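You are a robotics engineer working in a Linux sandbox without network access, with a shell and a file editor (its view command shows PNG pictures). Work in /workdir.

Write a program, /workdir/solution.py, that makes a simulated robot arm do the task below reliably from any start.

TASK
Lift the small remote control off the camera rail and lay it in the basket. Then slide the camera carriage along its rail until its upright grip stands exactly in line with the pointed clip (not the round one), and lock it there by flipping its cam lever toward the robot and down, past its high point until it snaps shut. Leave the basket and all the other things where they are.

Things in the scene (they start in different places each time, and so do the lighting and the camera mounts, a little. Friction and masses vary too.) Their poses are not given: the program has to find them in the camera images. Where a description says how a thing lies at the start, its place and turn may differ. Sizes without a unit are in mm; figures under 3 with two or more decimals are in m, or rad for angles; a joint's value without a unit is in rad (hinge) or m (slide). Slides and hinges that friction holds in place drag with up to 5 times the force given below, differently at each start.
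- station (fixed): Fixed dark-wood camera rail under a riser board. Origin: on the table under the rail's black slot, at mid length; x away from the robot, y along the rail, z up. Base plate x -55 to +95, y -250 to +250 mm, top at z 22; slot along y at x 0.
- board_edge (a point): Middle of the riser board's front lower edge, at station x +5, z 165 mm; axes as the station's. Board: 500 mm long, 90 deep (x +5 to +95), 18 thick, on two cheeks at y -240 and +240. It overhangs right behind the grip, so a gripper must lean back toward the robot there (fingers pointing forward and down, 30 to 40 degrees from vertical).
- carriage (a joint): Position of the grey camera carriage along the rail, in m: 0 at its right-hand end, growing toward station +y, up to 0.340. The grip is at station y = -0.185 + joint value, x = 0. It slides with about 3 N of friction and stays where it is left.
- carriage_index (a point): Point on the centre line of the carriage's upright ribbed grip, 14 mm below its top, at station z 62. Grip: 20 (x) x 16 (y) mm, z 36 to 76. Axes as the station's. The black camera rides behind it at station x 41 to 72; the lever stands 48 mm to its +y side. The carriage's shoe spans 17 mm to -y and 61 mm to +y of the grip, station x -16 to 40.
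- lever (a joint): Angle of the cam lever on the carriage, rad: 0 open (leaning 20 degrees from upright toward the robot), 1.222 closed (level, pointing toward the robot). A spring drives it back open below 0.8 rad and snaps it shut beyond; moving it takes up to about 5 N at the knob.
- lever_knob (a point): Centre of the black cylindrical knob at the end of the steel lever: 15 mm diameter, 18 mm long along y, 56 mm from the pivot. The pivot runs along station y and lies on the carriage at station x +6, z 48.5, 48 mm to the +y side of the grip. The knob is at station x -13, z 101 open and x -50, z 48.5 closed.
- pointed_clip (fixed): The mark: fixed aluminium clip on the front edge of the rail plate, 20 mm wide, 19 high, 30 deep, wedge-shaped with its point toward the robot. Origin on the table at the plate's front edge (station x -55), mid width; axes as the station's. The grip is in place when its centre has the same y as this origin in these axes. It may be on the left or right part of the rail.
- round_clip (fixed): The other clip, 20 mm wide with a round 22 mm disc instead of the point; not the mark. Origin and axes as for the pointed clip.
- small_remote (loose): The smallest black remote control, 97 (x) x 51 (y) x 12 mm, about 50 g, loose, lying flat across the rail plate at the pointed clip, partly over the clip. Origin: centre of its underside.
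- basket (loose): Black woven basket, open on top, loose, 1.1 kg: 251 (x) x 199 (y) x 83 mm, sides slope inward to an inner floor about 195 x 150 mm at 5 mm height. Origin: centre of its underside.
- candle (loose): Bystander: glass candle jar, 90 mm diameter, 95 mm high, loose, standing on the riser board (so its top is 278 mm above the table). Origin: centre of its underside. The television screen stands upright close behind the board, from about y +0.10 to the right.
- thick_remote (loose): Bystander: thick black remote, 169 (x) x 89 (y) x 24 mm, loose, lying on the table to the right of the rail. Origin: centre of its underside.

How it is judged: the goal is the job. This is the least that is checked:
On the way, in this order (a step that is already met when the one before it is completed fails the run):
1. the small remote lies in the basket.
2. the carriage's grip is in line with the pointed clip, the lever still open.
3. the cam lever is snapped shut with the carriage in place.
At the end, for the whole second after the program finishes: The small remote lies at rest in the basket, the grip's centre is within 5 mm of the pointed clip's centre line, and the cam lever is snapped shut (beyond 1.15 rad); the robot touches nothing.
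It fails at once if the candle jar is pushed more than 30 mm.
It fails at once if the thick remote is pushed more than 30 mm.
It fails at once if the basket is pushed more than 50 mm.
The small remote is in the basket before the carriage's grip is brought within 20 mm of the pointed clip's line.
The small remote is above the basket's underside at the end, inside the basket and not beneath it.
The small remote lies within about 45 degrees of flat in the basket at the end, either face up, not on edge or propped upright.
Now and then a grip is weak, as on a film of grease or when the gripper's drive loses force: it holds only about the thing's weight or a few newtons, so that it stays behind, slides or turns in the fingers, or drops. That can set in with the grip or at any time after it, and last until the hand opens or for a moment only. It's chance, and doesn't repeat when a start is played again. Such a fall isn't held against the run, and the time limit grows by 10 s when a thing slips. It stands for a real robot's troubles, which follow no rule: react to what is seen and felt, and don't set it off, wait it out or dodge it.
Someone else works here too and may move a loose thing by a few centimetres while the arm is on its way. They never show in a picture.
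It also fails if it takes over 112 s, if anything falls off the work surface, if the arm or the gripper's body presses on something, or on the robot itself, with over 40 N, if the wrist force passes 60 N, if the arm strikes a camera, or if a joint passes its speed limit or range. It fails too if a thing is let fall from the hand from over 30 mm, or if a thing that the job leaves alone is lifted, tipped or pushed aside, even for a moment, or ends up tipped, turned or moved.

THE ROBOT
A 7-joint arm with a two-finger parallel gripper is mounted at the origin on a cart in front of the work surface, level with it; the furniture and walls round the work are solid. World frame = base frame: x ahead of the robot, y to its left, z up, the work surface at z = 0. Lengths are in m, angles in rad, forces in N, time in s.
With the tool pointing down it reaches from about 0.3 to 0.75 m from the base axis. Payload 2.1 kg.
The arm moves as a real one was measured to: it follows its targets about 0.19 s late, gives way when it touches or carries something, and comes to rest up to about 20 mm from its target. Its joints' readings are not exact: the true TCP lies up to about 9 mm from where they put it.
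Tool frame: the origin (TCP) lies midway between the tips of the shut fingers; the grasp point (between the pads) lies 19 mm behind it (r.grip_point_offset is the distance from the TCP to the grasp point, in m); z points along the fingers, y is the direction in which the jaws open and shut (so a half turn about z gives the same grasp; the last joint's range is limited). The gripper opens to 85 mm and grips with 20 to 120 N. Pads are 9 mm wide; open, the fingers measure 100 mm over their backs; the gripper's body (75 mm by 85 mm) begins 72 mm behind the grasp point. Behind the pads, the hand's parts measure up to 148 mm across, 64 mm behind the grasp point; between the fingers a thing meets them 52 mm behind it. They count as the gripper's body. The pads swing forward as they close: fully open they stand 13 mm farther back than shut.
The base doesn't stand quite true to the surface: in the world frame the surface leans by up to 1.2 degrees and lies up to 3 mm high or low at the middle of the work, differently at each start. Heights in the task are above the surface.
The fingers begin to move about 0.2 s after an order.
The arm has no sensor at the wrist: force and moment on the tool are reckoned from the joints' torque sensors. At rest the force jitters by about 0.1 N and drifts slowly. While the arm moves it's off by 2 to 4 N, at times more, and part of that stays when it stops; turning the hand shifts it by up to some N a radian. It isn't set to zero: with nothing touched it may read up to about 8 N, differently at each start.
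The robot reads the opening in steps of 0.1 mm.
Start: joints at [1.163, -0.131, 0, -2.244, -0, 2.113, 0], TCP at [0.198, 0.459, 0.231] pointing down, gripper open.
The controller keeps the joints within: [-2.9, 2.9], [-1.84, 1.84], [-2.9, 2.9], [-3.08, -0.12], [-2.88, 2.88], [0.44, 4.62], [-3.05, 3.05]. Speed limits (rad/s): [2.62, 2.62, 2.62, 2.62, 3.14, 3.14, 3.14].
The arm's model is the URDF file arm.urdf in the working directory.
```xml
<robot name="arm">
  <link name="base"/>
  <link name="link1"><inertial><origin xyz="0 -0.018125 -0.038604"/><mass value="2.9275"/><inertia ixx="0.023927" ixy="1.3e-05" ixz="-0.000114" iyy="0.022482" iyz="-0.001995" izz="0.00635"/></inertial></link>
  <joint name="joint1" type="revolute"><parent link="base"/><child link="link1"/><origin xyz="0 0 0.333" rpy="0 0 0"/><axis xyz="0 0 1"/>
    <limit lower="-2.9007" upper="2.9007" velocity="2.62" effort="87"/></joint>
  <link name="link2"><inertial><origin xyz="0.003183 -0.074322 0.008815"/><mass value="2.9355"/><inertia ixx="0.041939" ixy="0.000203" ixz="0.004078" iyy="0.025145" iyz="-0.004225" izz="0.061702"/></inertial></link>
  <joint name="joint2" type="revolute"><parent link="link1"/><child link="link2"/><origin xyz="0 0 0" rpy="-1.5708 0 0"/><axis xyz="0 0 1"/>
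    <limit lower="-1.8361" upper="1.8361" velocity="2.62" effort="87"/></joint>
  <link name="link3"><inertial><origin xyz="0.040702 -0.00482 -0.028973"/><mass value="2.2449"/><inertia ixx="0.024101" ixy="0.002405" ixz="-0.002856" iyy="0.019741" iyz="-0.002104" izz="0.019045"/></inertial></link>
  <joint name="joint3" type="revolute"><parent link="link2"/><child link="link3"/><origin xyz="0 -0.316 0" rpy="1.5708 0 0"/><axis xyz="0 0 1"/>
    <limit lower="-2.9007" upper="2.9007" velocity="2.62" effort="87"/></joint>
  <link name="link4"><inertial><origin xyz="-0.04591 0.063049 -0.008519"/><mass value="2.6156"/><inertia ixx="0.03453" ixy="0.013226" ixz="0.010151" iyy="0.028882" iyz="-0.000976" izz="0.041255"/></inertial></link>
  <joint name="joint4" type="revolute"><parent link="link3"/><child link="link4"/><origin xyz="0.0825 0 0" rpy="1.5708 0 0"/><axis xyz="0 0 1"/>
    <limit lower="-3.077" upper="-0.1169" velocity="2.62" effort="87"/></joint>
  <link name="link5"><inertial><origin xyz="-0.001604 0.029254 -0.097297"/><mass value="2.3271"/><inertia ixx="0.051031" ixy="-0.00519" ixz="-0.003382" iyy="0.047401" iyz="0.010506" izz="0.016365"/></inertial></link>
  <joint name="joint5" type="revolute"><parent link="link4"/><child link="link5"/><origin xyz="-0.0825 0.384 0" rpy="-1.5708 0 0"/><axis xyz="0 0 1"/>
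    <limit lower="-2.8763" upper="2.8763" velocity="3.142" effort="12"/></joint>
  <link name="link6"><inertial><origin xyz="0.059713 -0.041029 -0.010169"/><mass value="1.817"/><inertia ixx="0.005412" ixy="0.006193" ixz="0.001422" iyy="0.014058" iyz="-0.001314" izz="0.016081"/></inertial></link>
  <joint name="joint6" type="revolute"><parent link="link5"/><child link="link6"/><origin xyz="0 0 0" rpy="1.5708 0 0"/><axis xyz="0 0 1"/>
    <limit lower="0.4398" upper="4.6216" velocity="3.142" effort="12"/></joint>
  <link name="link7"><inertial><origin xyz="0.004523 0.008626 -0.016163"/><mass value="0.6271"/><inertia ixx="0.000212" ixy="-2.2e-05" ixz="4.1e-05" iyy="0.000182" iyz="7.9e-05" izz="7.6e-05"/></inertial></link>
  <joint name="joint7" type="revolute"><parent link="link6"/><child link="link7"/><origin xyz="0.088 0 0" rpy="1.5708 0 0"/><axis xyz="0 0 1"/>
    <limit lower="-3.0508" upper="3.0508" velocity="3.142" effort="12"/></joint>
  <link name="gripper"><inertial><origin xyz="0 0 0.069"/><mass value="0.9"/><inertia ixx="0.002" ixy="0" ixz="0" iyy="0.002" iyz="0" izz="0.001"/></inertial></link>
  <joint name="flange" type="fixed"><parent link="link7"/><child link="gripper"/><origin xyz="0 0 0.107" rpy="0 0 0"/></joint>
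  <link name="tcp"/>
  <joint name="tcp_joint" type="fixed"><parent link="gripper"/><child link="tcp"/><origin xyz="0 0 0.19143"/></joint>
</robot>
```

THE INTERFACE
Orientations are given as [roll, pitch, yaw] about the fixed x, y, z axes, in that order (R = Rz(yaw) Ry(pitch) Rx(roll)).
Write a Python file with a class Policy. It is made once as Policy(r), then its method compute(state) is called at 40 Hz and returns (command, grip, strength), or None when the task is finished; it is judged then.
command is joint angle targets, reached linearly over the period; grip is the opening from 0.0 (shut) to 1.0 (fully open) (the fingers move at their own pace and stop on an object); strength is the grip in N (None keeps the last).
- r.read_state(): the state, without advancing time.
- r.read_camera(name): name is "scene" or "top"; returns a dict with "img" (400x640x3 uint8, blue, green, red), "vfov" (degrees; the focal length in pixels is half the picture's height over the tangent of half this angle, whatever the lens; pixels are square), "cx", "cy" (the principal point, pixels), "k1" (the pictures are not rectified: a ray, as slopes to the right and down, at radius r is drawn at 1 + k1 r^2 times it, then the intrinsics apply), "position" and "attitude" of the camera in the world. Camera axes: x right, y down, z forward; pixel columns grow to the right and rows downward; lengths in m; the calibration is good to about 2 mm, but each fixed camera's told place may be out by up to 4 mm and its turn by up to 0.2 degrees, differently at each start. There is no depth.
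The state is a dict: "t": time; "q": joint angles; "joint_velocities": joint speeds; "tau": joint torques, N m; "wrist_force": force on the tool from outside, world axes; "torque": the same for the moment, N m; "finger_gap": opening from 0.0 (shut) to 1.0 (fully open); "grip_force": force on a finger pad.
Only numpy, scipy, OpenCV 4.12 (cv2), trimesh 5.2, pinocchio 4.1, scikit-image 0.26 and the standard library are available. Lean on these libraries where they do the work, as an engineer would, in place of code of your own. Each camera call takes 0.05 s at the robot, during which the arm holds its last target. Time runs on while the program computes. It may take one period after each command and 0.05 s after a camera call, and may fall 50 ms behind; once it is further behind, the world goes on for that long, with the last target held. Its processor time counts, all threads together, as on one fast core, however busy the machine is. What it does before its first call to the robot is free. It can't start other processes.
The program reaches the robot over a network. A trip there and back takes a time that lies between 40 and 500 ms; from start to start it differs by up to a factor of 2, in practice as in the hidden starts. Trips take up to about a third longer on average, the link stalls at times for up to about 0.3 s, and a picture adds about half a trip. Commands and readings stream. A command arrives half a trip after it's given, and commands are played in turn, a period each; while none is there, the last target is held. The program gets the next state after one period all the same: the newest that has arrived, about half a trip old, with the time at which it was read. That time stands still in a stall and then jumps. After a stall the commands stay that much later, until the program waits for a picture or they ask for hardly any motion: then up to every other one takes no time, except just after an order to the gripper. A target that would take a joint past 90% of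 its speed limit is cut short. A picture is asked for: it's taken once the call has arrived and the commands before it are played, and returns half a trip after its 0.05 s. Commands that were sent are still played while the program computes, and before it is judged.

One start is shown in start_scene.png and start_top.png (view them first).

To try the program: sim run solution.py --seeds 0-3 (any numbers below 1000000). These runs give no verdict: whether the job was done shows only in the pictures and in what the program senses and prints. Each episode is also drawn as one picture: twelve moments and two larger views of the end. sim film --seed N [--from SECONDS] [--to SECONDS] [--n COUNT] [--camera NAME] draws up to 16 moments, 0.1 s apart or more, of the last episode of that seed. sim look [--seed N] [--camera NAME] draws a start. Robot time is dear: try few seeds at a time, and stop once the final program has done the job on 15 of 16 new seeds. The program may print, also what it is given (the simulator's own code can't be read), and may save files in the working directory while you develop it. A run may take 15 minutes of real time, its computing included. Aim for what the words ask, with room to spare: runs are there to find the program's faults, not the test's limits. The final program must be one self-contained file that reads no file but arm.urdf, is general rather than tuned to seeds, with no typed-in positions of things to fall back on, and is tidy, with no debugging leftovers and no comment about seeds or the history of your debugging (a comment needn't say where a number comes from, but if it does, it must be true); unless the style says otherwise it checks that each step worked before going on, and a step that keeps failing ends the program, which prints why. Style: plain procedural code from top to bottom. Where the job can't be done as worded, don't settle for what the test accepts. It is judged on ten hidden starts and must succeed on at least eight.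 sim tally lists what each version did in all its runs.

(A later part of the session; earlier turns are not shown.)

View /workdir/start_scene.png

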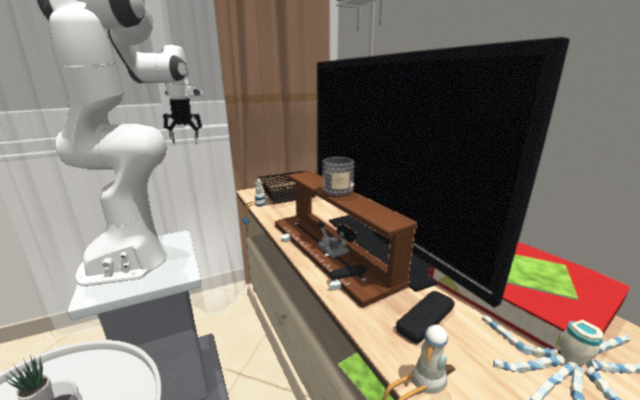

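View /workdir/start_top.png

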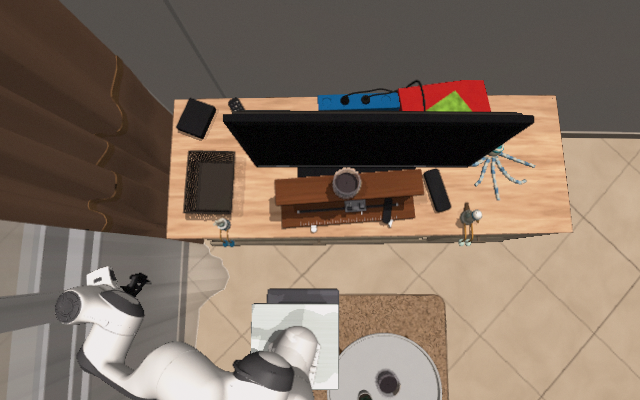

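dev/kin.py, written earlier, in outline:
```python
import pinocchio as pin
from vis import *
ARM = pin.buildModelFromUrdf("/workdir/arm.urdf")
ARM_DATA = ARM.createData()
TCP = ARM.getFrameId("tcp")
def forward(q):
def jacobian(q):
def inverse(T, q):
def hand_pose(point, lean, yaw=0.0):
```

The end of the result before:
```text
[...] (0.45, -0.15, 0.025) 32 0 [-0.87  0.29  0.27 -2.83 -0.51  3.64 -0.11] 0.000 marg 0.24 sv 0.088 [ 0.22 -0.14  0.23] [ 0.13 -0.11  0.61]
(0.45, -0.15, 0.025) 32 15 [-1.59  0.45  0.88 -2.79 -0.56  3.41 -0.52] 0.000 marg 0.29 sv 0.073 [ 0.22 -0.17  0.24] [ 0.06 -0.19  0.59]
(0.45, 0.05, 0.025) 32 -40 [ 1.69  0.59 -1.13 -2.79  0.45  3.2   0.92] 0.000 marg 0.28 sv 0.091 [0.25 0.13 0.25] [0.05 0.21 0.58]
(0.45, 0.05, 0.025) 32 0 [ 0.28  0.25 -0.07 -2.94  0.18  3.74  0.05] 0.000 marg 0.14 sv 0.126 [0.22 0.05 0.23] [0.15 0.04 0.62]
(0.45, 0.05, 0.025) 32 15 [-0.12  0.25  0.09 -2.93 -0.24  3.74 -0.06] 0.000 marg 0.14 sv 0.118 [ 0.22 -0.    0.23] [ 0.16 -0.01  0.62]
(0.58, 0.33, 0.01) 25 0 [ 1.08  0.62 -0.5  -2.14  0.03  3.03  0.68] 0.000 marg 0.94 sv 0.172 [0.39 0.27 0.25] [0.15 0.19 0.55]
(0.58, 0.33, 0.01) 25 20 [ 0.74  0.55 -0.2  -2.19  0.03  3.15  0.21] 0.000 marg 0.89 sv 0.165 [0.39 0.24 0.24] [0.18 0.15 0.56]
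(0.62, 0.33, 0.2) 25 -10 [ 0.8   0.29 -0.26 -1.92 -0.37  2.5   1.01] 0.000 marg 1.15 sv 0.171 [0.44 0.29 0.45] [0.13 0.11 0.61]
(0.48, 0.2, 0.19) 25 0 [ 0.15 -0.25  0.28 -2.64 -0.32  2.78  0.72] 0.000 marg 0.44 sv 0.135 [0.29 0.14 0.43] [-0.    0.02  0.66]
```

```bash
cd /workdir/dev; cat > exp_body.py <<'E'
import pinocchio as pin, pickle, time
from types import SimpleNamespace
from scipy.spatial.transform import Slerp
ARM = pin.buildModelFromUrdf("arm.urdf")
ARM_DATA = ARM.createData()
TCP = ARM.getFrameId("tcp")
DT=1/40
def forward(q):
    pin.framesForwardKinematics(ARM, ARM_DATA, q)
    return ARM_DATA.oMf[TCP].homogeneous.copy()
def jacobian(q):
    return pin.computeFrameJacobian(ARM, ARM_DATA, q, TCP, pin.LOCAL_WORLD_ALIGNED)
W=np.array([0,0,1,0,1,0,.3])
def inverse(T,q,drift):
    N=np.linalg.svd(jacobian(q))[2][-1]
    q=q-drift*N*(N@(W*q))
    for _ in range(20):
        now=forward(q); e=np.r_[T[:3, 3] - now[:3, 3], pin.log3(T[:3, :3] @ now[:3, :3].T)]
        if abs(e).max()<1e-5: break
        J=jacobian(q); q=q+J.T@np.linalg.solve(J@J.T+1e-4*np.eye(6),e)
    return q
def hand_pose(point, lean, yaw=0.0):
    T = pose(point, [0, -lean, yaw])
    T[:3, :3] = T[:3, :3] @ np.diag([1., -1, -1])
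    return T
rig=SimpleNamespace()
def tick():
    s=rig.state
    rig.log.append(np.r_[s['t'],rig.q,s['q'],s['wrist_force'],s['finger_gap'],s['grip_force'],s['joint_velocities'],s['tau']])
    yield rig.q.copy(), rig.grip, 40
def wait(t):
    for _ in range(int(t/DT)): yield from tick()
def move(T,dur,stop=None):
    A=forward(rig.q); n=int(dur/DT); w=pin.log3(T[:3,:3]@A[:3,:3].T)
    for i in range(1,n+1):
        s=i/n; s=s*s*(3-2*s)
        P=np.eye(4); P[:3,3]=A[:3,3]+s*(T[:3,3]-A[:3,3]); P[:3,:3]=pin.exp3(s*w)@A[:3,:3]
        rig.q=inverse(P,rig.q,0.03)
        yield from tick()
        if stop and stop(): return
def snap(tag):
    rig.shots.append((tag,rig.state,{n:rig.r.read_camera(n) for n in ('top','scene')}))
def job():
    snap('start'); sh=rig.shots[0][2]
    S,C,*_=fit_station({n:sh[n]['img'].astype('f4') for n in sh},{n:make_camera(sh[n]) for n in sh})
    H=lambda x,y,z,l,w=0: S@hand_pose(np.array([x,y,z])*MM,np.radians(l),np.radians(w))
    yield from move(hand_pose([.42,.2,.22],.1,.3),2)
    yield from move(H(-40,-90,130,27),3); yield from wait(1.5); snap('open')
    rig.grip=.42; yield from wait(1); snap('half')
    rig.grip=0; yield from wait(1); snap('shut')
    yield from move(H(-30,-80,70,30),1.5); yield from wait(1); snap('low')
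    for y in (-78,-76,-74,-72,-76,-80):
        yield from move(H(-30,y,70,30),.2); yield from wait(.6)
    yield from move(H(-30,-150,70,30),1.5); yield from wait(1)
    yield from move(H(-30,-80,70,30),1.5); yield from wait(1)
    yield from move(H(-30,-80,45,30),1); yield from wait(1); f0=rig.state['wrist_force'][2]
    yield from move(H(-30,-80,0,30),3,lambda: rig.state['wrist_force'][2]-f0>8); yield from wait(1); snap('touch')
    yield from move(H(-30,-80,70,30),1); yield from wait(.5)
    pickle.dump((S,C,np.array(rig.log),rig.shots),open('dev/exp_%d.pkl'%time.time(),'wb'))
class Policy:
    def __init__(s,r):
        rig.r=r; rig.state=r.read_state(); rig.q=rig.state['q'].copy(); rig.grip=1.; rig.log=[]; rig.shots=[]; s.g=job()
    def compute(s,st):
        rig.state=st
        return next(s.g,None)
E
cat vis.py exp_body.py > exp.py; cd ..; time sim run dev/exp.py --seeds 0-1; ls dev pics
```

```text
seed 0: ran (31.06 s, 0.08 s of it while the program computed)
  peaks (forces smoothed over 0.04 s; joint_speed as a share of its limit): {'wrist_N': 20.32, 'joint_speed': 0.42}
seed 1: ran (32.12 s, 0.06 s of it while the program computed)
  peaks (forces smoothed over 0.04 s; joint_speed as a share of its limit): {'wrist_N': 27.33, 'joint_speed': 0.4}
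seed 0 drawn, picture: /workdir/pics/film_16_0.png
seed 1 drawn, picture: /workdir/pics/film_16_1.png
2 run
dev:
cam.py
exp.py
exp_1799215364.pkl
exp_1799215370.pkl
exp_body.py
kin.py
post.py
probe.py
s0.pkl
s1.pkl
s10.pkl
s11.pkl
s12.pkl
s13.pkl
s2.pkl
s3.pkl
s4.pkl
s5.pkl
s6.pkl
s7.pkl
s8.pkl
s9.pkl
sheet.py
t1.py
t2.py
vis.py

pics:
film_16_0.png
film_16_1.png
look_1.png
look_2.png
look_3.png
look_4.png

real	2m33.131s
user	0m0.059s
sys	0m0.044s
```

```bash
cd /workdir/dev; mv exp_1799215364.pkl e0.pkl; mv exp_1799215370.pkl e1.pkl; python3 -c "import matplotlib; print(matplotlib.__version__)"; cat > an.py <<'E'
from kin import *; import pickle
np.set_printoptions(precision=1,suppress=True,linewidth=220)
A=[]
for k in (0,1):
    S,C,L,shots=pickle.load(open(f'e{k}.pkl','rb')); Si=np.linalg.inv(S)
    if k==1:
      for l in L[::8]:
        a=(Si@forward(l[1:8]))[:3,3]*1e3; b=(Si@forward(l[8:15]))[:3,3]*1e3
        print('%.2f'%l[0],a,b-a,(l[8:15]-l[1:8])*1e3,l[15:18],'%.2f'%l[18])
    for tag,st,sh in shots[1:5]:
        T=forward(st['q']); row=[]
        for n in sh:
            c=project(C[n],apply(T,[0,0,-.04])).astype(int)
            b=cv2.resize(sh[n]['img'][c[1]-35:c[1]+35,c[0]-35:c[0]+35],None,fx=7,fy=7,interpolation=cv2.INTER_CUBIC)
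            for p in project(C[n],apply(T,[[0,0,0],[0,0,-.05],[0,0,-.091],[0,0,-.191]])): cv2.circle(b,tuple(((p-c+35.5)*7).astype(int)),2,(0,255,0),-1)
            row.append(b)
        A.append(np.vstack(row))
cv2.imwrite('/tmp/a.png',np.vstack([np.hstack(A[:4]),np.hstack(A[4:])]))
E
python3 an.py
```

View /tmp/a.png

View /workdir/pics/film_16_0.png

```text
0.00 [-250.8  560.4  230.2] [-0.1  0.1  0. ] [ 0.1  0.2  0.1  0.3  0.  -0.1 -0.2] [-0.2 -3.5 -1. ] 1.00
0.84 [-243.8  550.9  230. ] [-7.1  9.6  0.3] [ 11.6  17.6   9.2  21.    3.4  -7.  -11.4] [-0.1 -3.4 -0.8] 1.00
1.03 [-227.3  528.8  229.4] [-24.1  30.6  -0.5] [ 40.9  55.9  29.4  63.   12.2 -22.  -36.8] [-0.4 -3.1  0.6] 1.00
1.24 [-203.8  497.3  228.6] [-42.4  54.5  -4.1] [ 79.  103.6  49.2 108.1  26.7 -41.3 -65.8] [-0.7 -0.6 -0.8] 1.00
1.44 [-175.7  459.6  227.6] [-53.   71.8  -6.4] [112.2 134.3  58.2 135.7  44.8 -61.7 -85.9] [-1.2 -2.1 -1.6] 1.00
1.64 [-145.5  419.1  226.5] [-57.3  80.6  -5.4] [139.4 128.5  59.4 130.2  52.5 -71.4 -92.9] [-2.  -1.3 -0.1] 1.00
1.83 [-115.6  379.   225.5] [-59.4  83.6  -4.3] [160.3 100.3  56.3 102.9  51.6 -75.  -90.2] [-3.4 -3.1 -1. ] 1.00
2.03 [-88.4 342.6 224.5] [-56.9  78.3  -3.9] [164.   60.8  45.5  64.3  42.4 -73.6 -80.1] [-1.8 -1.8 -1.2] 1.00
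2.23 [-66.5 313.1 223.8] [-50.2  66.7  -4.1] [151.8  25.7  28.5  30.   29.  -68.  -67.3] [-2.4 -3.3 -0.8] 1.00
2.43 [-52.1 293.8 223.3] [-38.8  49.1  -4.5] [125.9   6.    5.9   9.4  16.  -57.6 -52.1] [-4.8 -2.7 -1.1] 1.00
2.64 [-47.7 287.8 223.1] [-22.6  24.3  -4.1] [ 86.7   0.8 -21.5   3.5   6.1 -43.2 -33.1] [-4.6 -2.9 -1. ] 1.00
2.84 [-47.6 281.9 221.6] [-10.6  10.6  -1.4] [ 64.8   8.8 -37.9  17.8   3.1 -43.6 -13.2] [-5.3 -2.8 -1.1] 1.00
3.04 [-47.3 267.3 218. ] [-6.3 16.9  2.5] [ 77.2  29.1 -39.8  51.2   7.6 -66.4   5.6] [-5.2 -2.4 -0.7] 1.00
3.23 [-46.9 245.5 212.7] [-5.4 34.8  5.9] [ 99.5  56.9 -22.2  91.2  17.4 -96.5  31.4] [-4.8 -2.1 -0.6] 1.00
3.44 [-46.3 217.9 205.8] [-3.2 50.5  5.9] [ 117.7   86.4   -3.8  124.2   30.  -120.2   66.3] [-5.7 -2.3 -0.1] 1.00
3.63 [-45.6 185.7 197.9] [-1.4 62.7  6.8] [ 134.6  100.6   14.5  145.    36.5 -144.2   95.3] [-4.8 -2.7 -2. ] 1.00
3.84 [-44.9 150.3 189.2] [-0.8 69.6  8.7] [ 138.6   90.6   39.8  144.6   33.7 -162.9  120.9] [-5.9 -1.8 -1.2] 1.00
4.04 [-44.1 113.1 180. ] [-1.  74.5 10.3] [ 142.1   66.6   60.9  132.    22.2 -179.5  149.7] [-5.6 -1.3 -2.1] 1.00
4.23 [-43.4  75.4 170.7] [-1.4 77.7 11.3] [ 137.3   34.3   81.   111.3    0.5 -193.2  181.7] [-5.5 -2.7 -2. ] 1.00
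4.44 [-42.6  38.5 161.7] [-2.1 75.5 10.9] [ 107.7   -2.3  103.4   79.3  -34.9 -192.6  209.8] [-5.5 -3.2 -1.9] 1.00
4.64 [-41.9   3.8 153.1] [-3.6 71.8 11.4] [  57.3  -39.6  133.4   44.6  -93.9 -186.6  246.3] [-6.2 -3.  -0.8] 1.00
4.83 [-41.3 -27.4 145.4] [-5.9 68.5 13.5] [ -13.6  -74.   173.2    9.3 -162.2 -175.2  284.7] [-6.3 -2.3 -0.5] 1.00
5.04 [-40.7 -53.7 138.9] [-6.7 61.2 12.5] [ -93.7  -80.7  209.7  -18.4 -199.7 -144.9  290.9] [-6.6 -0.6 -1.3] 1.00
5.24 [-40.3 -73.8 134. ] [-8.8 48.5  8.9] [-167.8  -67.4  238.3  -36.7 -209.4 -110.2  270.1] [-7.3 -1.7 -2.4] 1.00
5.44 [-40.1 -86.3 130.9] [-11.6  36.9   3.3] [-178.8  -50.5  214.2  -48.2 -177.3  -73.6  213.8] [-7.8 -3.6 -1.4] 1.00
5.64 [-40. -90. 130.] [-11.2  22.6  -1.1] [-119.8  -31.8  129.3  -38.1 -110.   -46.1  127. ] [-8.5 -2.8 -2.7] 1.00
5.84 [-40. -90. 130.] [-9.9 10.7 -4.4] [-52.6 -17.   45.8 -22.2 -50.2 -30.2  53.5] [-7.6 -3.  -2.3] 1.00
6.04 [-40. -90. 130.] [-8.9  6.8 -5.5] [-26.3 -10.1  16.3 -14.6 -30.2 -25.9  29.1] [-8.8 -2.3 -2.3] 1.00
6.23 [-40. -90. 130.] [-8.1  7.1 -5.5] [-22.   -8.6  14.2 -13.3 -28.6 -25.2  28.2] [-9.4 -2.2 -2.7] 1.00
6.44 [-40. -90. 130.] [-8.   7.2 -5.5] [-21.6  -8.5  14.  -13.3 -28.6 -25.   28.2] [-9.8 -2.  -2.7] 1.00
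6.64 [-40. -90. 130.] [-8.1  7.2 -5.5] [-21.6  -8.5  13.8 -13.3 -28.6 -25.   28.2] [-9.5 -2.1 -2.7] 1.00
6.84 [-40. -90. 130.] [-8.1  7.2 -5.5] [-21.5  -8.5  13.8 -13.3 -28.6 -25.   28.2] [-9.6 -2.1 -2.7] 1.00
7.03 [-40. -90. 130.] [-8.1  7.2 -5.5] [-21.6  -8.5  13.8 -13.3 -28.6 -25.   28.2] [-9.3 -2.  -2.7] 1.00
7.92 [-40. -90. 130.] [-8.1  7.2 -5.5] [-21.6  -8.5  13.8 -13.3 -28.6 -25.   28.2] [-9.5 -2.1 -2.6] 1.00
8.12 [-40. -90. 130.] [-8.1  7.2 -5.5] [-21.6  -8.5  13.8 -13.3 -28.6 -25.   28.2] [-9.2 -2.1 -2.5] 1.00
8.32 [-40. -90. 130.] [-8.1  7.2 -5.5] [-21.5  -8.5  13.8 -13.3 -28.6 -25.   28.2] [-9.3 -2.  -2.6] 0.83
8.53 [-40. -90. 130.] [-8.1  7.2 -5.5] [-21.6  -8.5  13.8 -13.3 -28.6 -25.   28.2] [-9.5 -2.1 -2.6] 0.48
8.72 [-40. -90. 130.] [-8.1  7.2 -5.5] [-21.6  -8.5  13.8 -13.3 -28.6 -25.   28.2] [-9.7 -2.  -2.5] 0.42
9.61 [-40. -90. 130.] [-8.1  7.2 -5.5] [-21.5  -8.5  13.8 -13.3 -28.6 -25.   28.2] [-9.6 -2.  -2.3] 0.42
9.80 [-40. -90. 130.] [-8.1  7.2 -5.5] [-21.5  -8.5  13.8 -13.3 -28.6 -25.   28.2] [-9.8 -2.1 -2.2] 0.42
10.01 [-40. -90. 130.] [-8.1  7.2 -5.5] [-21.5  -8.5  13.8 -13.3 -28.6 -25.   28.2] [-9.7 -2.1 -2.4] 0.25
10.21 [-40. -90. 130.] [-8.1  7.2 -5.5] [-21.5  -8.5  13.8 -13.3 -28.6 -25.   28.2] [-9.7 -2.  -2.2] 0.00
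10.41 [-40. -90. 130.] [-8.1  7.2 -5.5] [-21.5  -8.5  13.8 -13.3 -28.6 -25.   28.2] [-9.6 -2.  -2.2] 0.00
11.29 [-39.8 -89.8 128.8] [-8.3  7.  -4.3] [-34.7 -11.   24.2 -13.1 -40.4 -30.   37.9] [-9.2 -2.3 -2.3] 0.00
11.49 [-38.8 -88.8 122.8] [-9.3  5.9  1.7] [-116.5  -20.1   94.4  -12.4  -88.   -56.9   78.7] [-9.4 -2.2 -2.3] 0.00
11.69 [-37.2 -87.2 113.1] [-10.3   4.5  10.6] [-261.5  -23.4  227.4  -11.5 -128.2  -96.4  118. ] [-9.2 -3.2 -2.6] 0.00
11.88 [-35.3 -85.2 101.5] [-10.8   3.3  17.4] [-399.6   -2.   369.7   -7.9  -89.6 -132.7   98.7] [-7.5 -4.3 -2.4] 0.00
12.09 [-33.3 -83.3  89.7] [-10.6   2.6  19.2] [-425.3   34.5  417.6   -1.7   13.3 -149.5   26.2] [-7.4 -4.5 -0.5] 0.00
12.29 [-31.6 -81.6  79.4] [-10.5   0.3  17.3] [-355.8   63.5  365.5    2.4   76.1 -144.2  -18.1] [-7.8 -3.2 -0. ] 0.00
12.49 [-30.4 -80.4  72.3] [-10.   -1.8  13. ] [-246.1   76.1  266.5    3.9   99.2 -121.3  -36.4] [-7.7 -2.6 -0.6] 0.00
12.69 [-30. -80.  70.] [-8.3 -2.4  6.4] [-131.3   56.7  146.2    4.7   79.1  -85.5  -45.8] [-8.2 -2.3 -0.8] 0.00
12.89 [-30. -80.  70.] [-6.5 -0.9 -0.4] [-47.1  29.2  51.6   4.7  44.8 -53.2 -35.1] [-6.9 -3.5 -2.4] 0.00
13.09 [-30. -80.  70.] [-5.4  1.  -3.2] [-17.7  14.1  17.3   4.5  27.2 -40.8 -27.1] [-7. -4. -2.] 0.00
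13.29 [-30. -80.  70.] [-5.2  1.3 -3.5] [-14.8  11.2  13.7   4.5  25.2 -39.  -26.4] [-7.7 -4.4 -1.5] 0.00
13.49 [-30. -80.  70.] [-5.1  1.3 -3.5] [-14.5  11.2  13.6   4.5  25.1 -38.8 -26.1] [-7.4 -4.4 -1.4] 0.00
13.69 [-30.  -79.9  70. ] [-5.1  1.3 -3.5] [-14.4  11.   14.    4.7  27.5 -38.9 -28.2] [-7.4 -4.4 -1.4] 0.00
14.57 [-30. -78.  70.] [-5.1 -0.6 -3.5] [-15.1   8.7  13.6   8.5  41.  -41.9 -43.8] [-7.4 -4.3 -1.5] 0.00
14.78 [-30. -78.  70.] [-4.8 -0.4 -3.3] [-15.1   8.7  13.2   8.5  36.4 -41.8 -39.7] [-7.5 -4.5 -1.9] 0.00
14.97 [-30. -78.  70.] [-4.4  1.  -3.2] [-14.4   8.7  13.2   6.8  26.5 -40.1 -28.8] [-8.1 -3.9 -2. ] 0.00
15.18 [-30.  -77.7  70. ] [-4.4  1.  -3.3] [-14.1   8.2  13.4   6.8  28.8 -40.  -30.6] [-8.  -4.7 -2. ] 0.00
15.38 [-30. -76.  70.] [-4.4 -0.7 -3.3] [-14.9   6.3  12.4   9.9  37.3 -42.5 -41.5] [-8.  -4.8 -2.2] 0.00
15.57 [-30. -76.  70.] [-4.2 -0.2 -3.2] [-14.8   6.3  12.1   9.2  32.5 -41.8 -36.9] [-8.1 -5.  -2.8] 0.00
15.78 [-30. -76.  70.] [-4.2  1.2 -3.4] [-13.8   6.3  12.1   6.8  25.5 -39.6 -28.7] [-8.5 -4.5 -3.3] 0.00
15.97 [-30.  -75.4  70. ] [-4.3  0.8 -3.4] [-14.    5.5  11.9   7.5  28.8 -40.1 -32.4] [-9.  -4.5 -3.4] 0.00
16.18 [-30. -74.  70.] [-4.3 -0.6 -3.4] [-14.7   4.1  10.8   9.9  34.  -42.2 -39.9] [-9.1 -4.8 -3.2] 0.00
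16.37 [-30. -74.  70.] [-4.1 -0.  -3.4] [-14.5   4.1  10.8   9.1  29.7 -41.2 -35.3] [-9.1 -5.2 -3.2] 0.00
16.57 [-30. -74.  70.] [-4.2  1.3 -3.6] [-13.2   4.1  10.8   6.9  24.8 -39.2 -29.1] [-8.6 -4.6 -3. ] 0.00
16.77 [-30. -73.  70.] [-4.2  0.4 -3.6] [-13.7   3.    9.9   8.4  28.2 -40.4 -33.9] [-8.8 -4.7 -2.8] 0.00
16.98 [-30. -72.  70.] [-4.2 -0.6 -3.6] [-14.3   1.9   9.   10.1  31.3 -41.9 -38.8] [-8.9 -4.6 -2.9] 0.00
17.18 [-30. -72.  70.] [-4.1  0.2 -3.6] [-13.7   1.9   9.    8.9  26.9 -40.5 -33.8] [-8.7 -3.9 -2.5] 0.00
17.38 [-30. -72.  70.] [-4.2  1.3 -3.8] [-12.4   1.9   9.    7.2  24.2 -38.8 -29.6] [-8.2 -4.  -3. ] 0.00
17.57 [-30.  -74.7  70. ] [-4.2  4.1 -3.8] [-10.6   3.6  15.2   3.2  31.3 -34.4 -28.5] [-8.3 -4.1 -2.8] 0.00
17.77 [-30. -76.  70.] [-4.2  5.3 -3.8] [ -9.9   4.3  18.2   1.4  34.7 -32.4 -28.2] [-8.2 -3.9 -2.7] 0.00
17.98 [-30. -76.  70.] [-4.6  4.4 -4.1] [ -9.9   4.3  14.4   1.4  28.5 -32.4 -26.7] [-8.5 -3.3 -2.8] 0.00
18.18 [-30. -76.  70.] [-5.3  3.2 -4.5] [ -9.9   4.3  10.8   1.4  25.5 -32.4 -26.7] [-7.9 -3.6 -2.5] 0.00
18.38 [-30.  -79.4  70. ] [-5.3  6.6 -4.5] [ -8.    6.5  18.2  -3.6  32.5 -27.2 -24.4] [-7.8 -3.6 -2.1] 0.00
18.57 [-30. -80.  70.] [-5.3  7.2 -4.5] [ -7.7   6.9  19.6  -4.5  33.9 -26.2 -24.3] [-8.  -3.5 -2.2] 0.00
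18.77 [-30. -80.  70.] [-6.4  5.3 -5.2] [ -7.7   6.9  13.2  -4.5  27.3 -26.2 -24.1] [-6.8 -3.5 -3.5] 0.00
18.97 [-30. -80.  70.] [-7.   4.3 -5.5] [ -7.7   6.9  10.3  -4.5  25.2 -26.2 -24.1] [-6.5 -4.2 -2.6] 0.00
19.18 [-30.  -82.6  70. ] [-6.9  7.  -5.5] [ -6.4   8.7  16.2  -8.4  30.9 -22.2 -22.7] [-6.6 -4.2 -2.5] 0.00
19.38 [-30.  -90.9  70. ] [-6.9 15.3 -5.5] [ -2.9  14.7  33.2 -21.5  41.2  -9.3 -12.1] [-6.4 -4.3 -2.6] 0.00
19.57 [ -30. -103.   70.] [-7.5 25.  -5.7] [  0.4  23.6  52.1 -40.1  48.5   9.6   4. ] [-6.5 -3.6 -3.2] 0.00
19.77 [ -30.  -116.7   70. ] [-7.5 30.3 -4.9] [  2.   33.8  64.6 -56.2  51.8  31.4  21.3] [-7.9 -2.9 -4.5] 0.00
19.98 [ -30.  -130.3   70. ] [-7.  30.8 -3.6] [  1.6  40.1  67.8 -65.2  50.7  47.9  36. ] [-7.7 -2.8 -3. ] 0.00
20.18 [ -30.  -141.6   70. ] [-6.7 28.8 -3.3] [  0.1  41.5  63.3 -64.3  49.   46.7  39.9] [-7.7 -1.9 -2.8] 0.00
20.37 [ -30.  -148.6   70. ] [-6.6 22.9 -3. ] [ -1.1  37.9  51.  -54.6  47.5  37.6  29.3] [-7.5 -1.1 -4.1] 0.00
20.57 [ -30. -150.   70.] [-6.4 12.5 -2.9] [ -1.2  28.1  28.6 -35.   37.3  20.9  16. ] [-6.9 -3.4 -2.7] 0.00
20.77 [ -30. -150.   70.] [-6.   5.6 -2.8] [ -1.2  19.5  12.6 -21.   23.6   9.7  12.3] [-8.6 -3.5 -1.8] 0.00
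20.98 [ -30. -150.   70.] [-5.4  4.2 -2.7] [ -1.2  15.    8.4 -17.   18.1   7.   12.3] [-7.9 -3.5 -2.8] 0.00
21.18 [ -30. -150.   70.] [-5.3  4.4 -2.8] [ -1.2  14.4   8.4 -17.   17.6   6.9  12.3] [-7.7 -3.8 -2.9] 0.00
21.38 [ -30. -150.   70.] [-5.3  4.4 -2.8] [ -1.2  14.4   8.4 -17.   17.5   6.8  12.3] [-7.9 -4.  -3. ] 0.00
21.57 [ -30.  -149.5   70. ] [-5.3  3.9 -2.8] [ -0.9  14.1   7.8 -15.9  20.1   6.    9.3] [-8.  -3.9 -2.9] 0.00
21.77 [ -30.  -143.8   70. ] [-5.3 -1.8 -2.8] [ 0.7  9.6 -3.  -4.5 21.8 -3.3 -2.6] [-7.9 -3.8 -2.8] 0.00
21.98 [ -30.  -133.4   70. ] [ -5.2 -12.   -2.7] [  2.4   0.9 -24.1  15.6  13.8 -20.1 -18. ] [-8.7 -4.2 -3.6] 0.00
22.18 [ -30.  -120.2   70. ] [ -4.8 -24.2  -2.7] [  3.  -10.9 -50.4  39.5  -0.4 -41.2 -34.9] [-8.3 -4.5 -3.4] 0.00
22.38 [ -30.  -106.3   70. ] [ -3.8 -28.2  -3.8] [  1.5 -22.3 -65.9  54.2 -15.8 -63.1 -51.4] [-7.2 -4.8 -2.2] 0.00
22.57 [-30.  -93.7  70. ] [ -2.2 -25.7  -4.7] [ -1.7 -32.3 -69.6  58.1 -31.8 -76.3 -53.9] [-7.5 -3.8 -2.2] 0.00
22.77 [-30.  -84.3  70. ] [ -0.5 -19.3  -4.6] [ -5.4 -39.6 -62.9  50.1 -44.7 -69.7 -45.3] [-5.7 -5.  -2.8] 0.00
22.98 [-30.  -80.1  70. ] [ 0.  -9.4 -4.7] [ -7.4 -40.5 -45.1  34.  -40.8 -54.9 -34.7] [-7.5 -4.4 -3.1] 0.00
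23.18 [-30. -80.  70.] [-0.6 -0.3 -4.7] [ -7.5 -34.  -24.7  17.9 -29.  -40.8 -24.6] [-7.  -3.9 -3. ] 0.00
23.38 [-30. -80.  70.] [-1.5  3.4 -4.8] [ -7.5 -28.  -14.8  10.  -22.2 -34.7 -20. ] [-6.4 -4.9 -2.7] 0.00
23.57 [-30. -80.  70.] [-1.9  3.3 -4.9] [ -7.5 -26.  -14.2   9.2 -21.  -34.1 -19.6] [-6.  -3.9 -2.8] 0.00
23.77 [-30. -80.  70.] [-1.9  3.3 -4.9] [ -7.5 -26.  -14.2   9.2 -20.8 -34.1 -19.6] [-6.1 -3.8 -2.7] 0.00
23.98 [-30. -80.  70.] [-1.9  3.3 -4.9] [ -7.5 -26.  -14.2   9.2 -20.8 -34.  -19.6] [-5.9 -4.1 -2.9] 0.00
24.18 [-30. -80.  68.] [-1.9  3.3 -2.9] [-27.6 -21.7   5.4   8.  -25.5 -40.6 -13.4] [-6.  -4.  -2.6] 0.00
24.37 [-30.  -80.   62.1] [-1.9  3.2  3. ] [-83.5  -8.4  60.4   4.5 -36.6 -59.7   3.3] [-5.9 -3.7 -2.9] 0.00
24.57 [-30.  -80.   54.7] [-1.6  4.   9.7] [-136.7   11.   115.7   -1.2  -48.6  -78.    27.9] [-6.  -3.7 -2.8] 0.00
24.77 [-30.  -80.   48.2] [-2.5  4.1 11.2] [-137.3   30.9  118.6   -6.5  -60.9  -81.8   55.2] [-6.7 -3.2 -1.7] 0.00
24.98 [-30. -80.  45.] [-4.3  3.7  7.4] [-91.9  41.8  76.4  -9.9 -65.2 -68.7  73.6] [-6.6 -3.5 -2.7] 0.00
25.18 [-30. -80.  45.] [-5.8  4.3  1.3] [-42.   32.6  31.9 -10.1 -45.7 -47.6  56. ] [-5.7 -3.  -0.4] 0.00
25.38 [-30. -80.  45.] [-6.7  5.3 -2.5] [-20.6  20.1  12.9 -10.1 -27.8 -35.4  35.7] [-6.8 -2.6 -2.4] 0.00
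25.57 [-30. -80.  45.] [-6.9  5.6 -3.2] [-18.9  15.3  10.3 -10.1 -25.4 -32.7  30.7] [-6.7 -2.9 -1.8] 0.00
25.77 [-30. -80.  45.] [-6.9  5.6 -3.3] [-18.9  15.   10.2 -10.1 -25.4 -32.5  30.3] [-6.4 -2.9 -1.7] 0.00
25.97 [-30. -80.  45.] [-6.9  5.6 -3.3] [-18.9  15.   10.2 -10.1 -25.4 -32.4  30.3] [-6.4 -2.7 -1.8] 0.00
26.17 [-30.  -80.   44.6] [-6.9  5.6 -2.8] [-20.6  18.2   8.9 -11.3 -39.  -34.1  42.6] [-6.5 -2.9 -1.9] 0.00
26.38 [-30.  -80.   43.1] [-7.   5.5 -1.4] [-29.1  24.7  14.9 -13.2 -51.4 -39.   55.5] [-6.4 -2.8 -2.2] 0.00
26.57 [-30.  -80.   40.7] [-7.5  5.2  0.4] [-40.7  32.7  26.8 -15.9 -52.  -44.8  59.9] [-6.5 -3.5 -2.5] 0.00
26.77 [-30.  -80.   37.5] [-7.5  5.5  2.6] [-51.   40.6  38.7 -18.4 -52.  -50.5  64.1] [-6.7 -4.  -1.6] 0.00
26.98 [-30.  -80.   33.8] [-7.6  5.4  4.1] [-56.2  47.   44.6 -20.4 -52.2 -54.7  67.2] [-7.3 -3.6 -2.7] 0.00
27.18 [-30.  -80.   29.7] [-7.6  5.4  5.4] [-58.6  52.5  47.  -22.2 -53.3 -58.1  70.7] [-6.8 -4.6 -2.1] 0.00
27.37 [-30.  -80.   25.3] [-7.5  5.4  6.5] [-59.   57.6  47.4 -24.1 -54.9 -61.1  74.5] [-7.4 -3.5 -2.7] 0.00
27.57 [-30.  -80.   24.2] [-7.3  5.3  6.7] [-51.5  56.2  45.3 -25.9 -44.1 -49.8  65.4] [-18.9   0.1  13.8] -0.00
27.77 [-30.  -80.   24.2] [-7.3  5.3  6.5] [-37.3  56.2  40.8 -28.6 -28.9 -33.   54.2] [-21.6   1.1  21. ] -0.00
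27.98 [-30.  -80.   24.2] [-7.3  5.3  6.6] [-32.5  56.2  39.  -29.9 -25.3 -26.5  51.5] [-21.4   1.7  20.6] -0.00
28.17 [-30.  -80.   24.2] [-7.3  5.3  6.6] [-32.4  56.2  38.9 -30.  -25.3 -26.4  51.1] [-21.1   1.7  20.6] -0.00
28.37 [-30.  -80.   24.2] [-7.3  5.3  6.6] [-32.5  56.2  38.9 -30.  -25.3 -26.4  51.1] [-21.    1.6  20.4] -0.00
29.25 [-30. -80.  27.] [-7.3  5.3  3.8] [-18.   48.2  21.  -28.2 -35.3 -18.4  55.1] [-20.9   1.7  20.6] -0.00
29.45 [-30.  -80.   37.1] [-7.3  5.3 -6.4] [ 34.7  13.6 -36.8 -19.8 -39.1  13.1  40.4] [-20.5   1.9  20.9] -0.00
29.65 [-30.  -80.   50.5] [ -7.3   5.5 -19.7] [ 118.1  -31.7 -120.8   -8.7  -22.    57.2    5.1] [-17.3  -0.9  15.7] -0.00
29.85 [-30.  -80.   62.8] [ -5.6   5.5 -29.1] [ 192.9  -69.7 -192.9    2.8   10.9   89.8  -36.8] [-7.4 -3.6 -4.3] 0.00
30.05 [-30.  -80.   69.7] [ -0.5   6.3 -25. ] [ 178.2  -84.8 -175.7   10.5   40.9   81.1  -71.3] [-9.6 -4.3 -3.3] 0.00
30.25 [-30. -80.  70.] [  2.4   4.  -11.8] [ 88.3 -63.6 -86.7  11.1  47.6  40.4 -72.4] [-7.4 -1.4 -4.8] 0.00
30.45 [-30. -80.  70.] [ 3.6  1.8 -3.3] [ 30.2 -38.7 -31.   10.7  30.4  11.3 -47.1] [-5.6 -1.  -4.2] 0.00
Traceback (most recent call last):
  File "<string>", line 1, in <module>
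    import matplotlib; print(matplotlib.__version__)
    ^^^^^^^^^^^^^^^^^
ModuleNotFoundError: No module named 'matplotlib'
```

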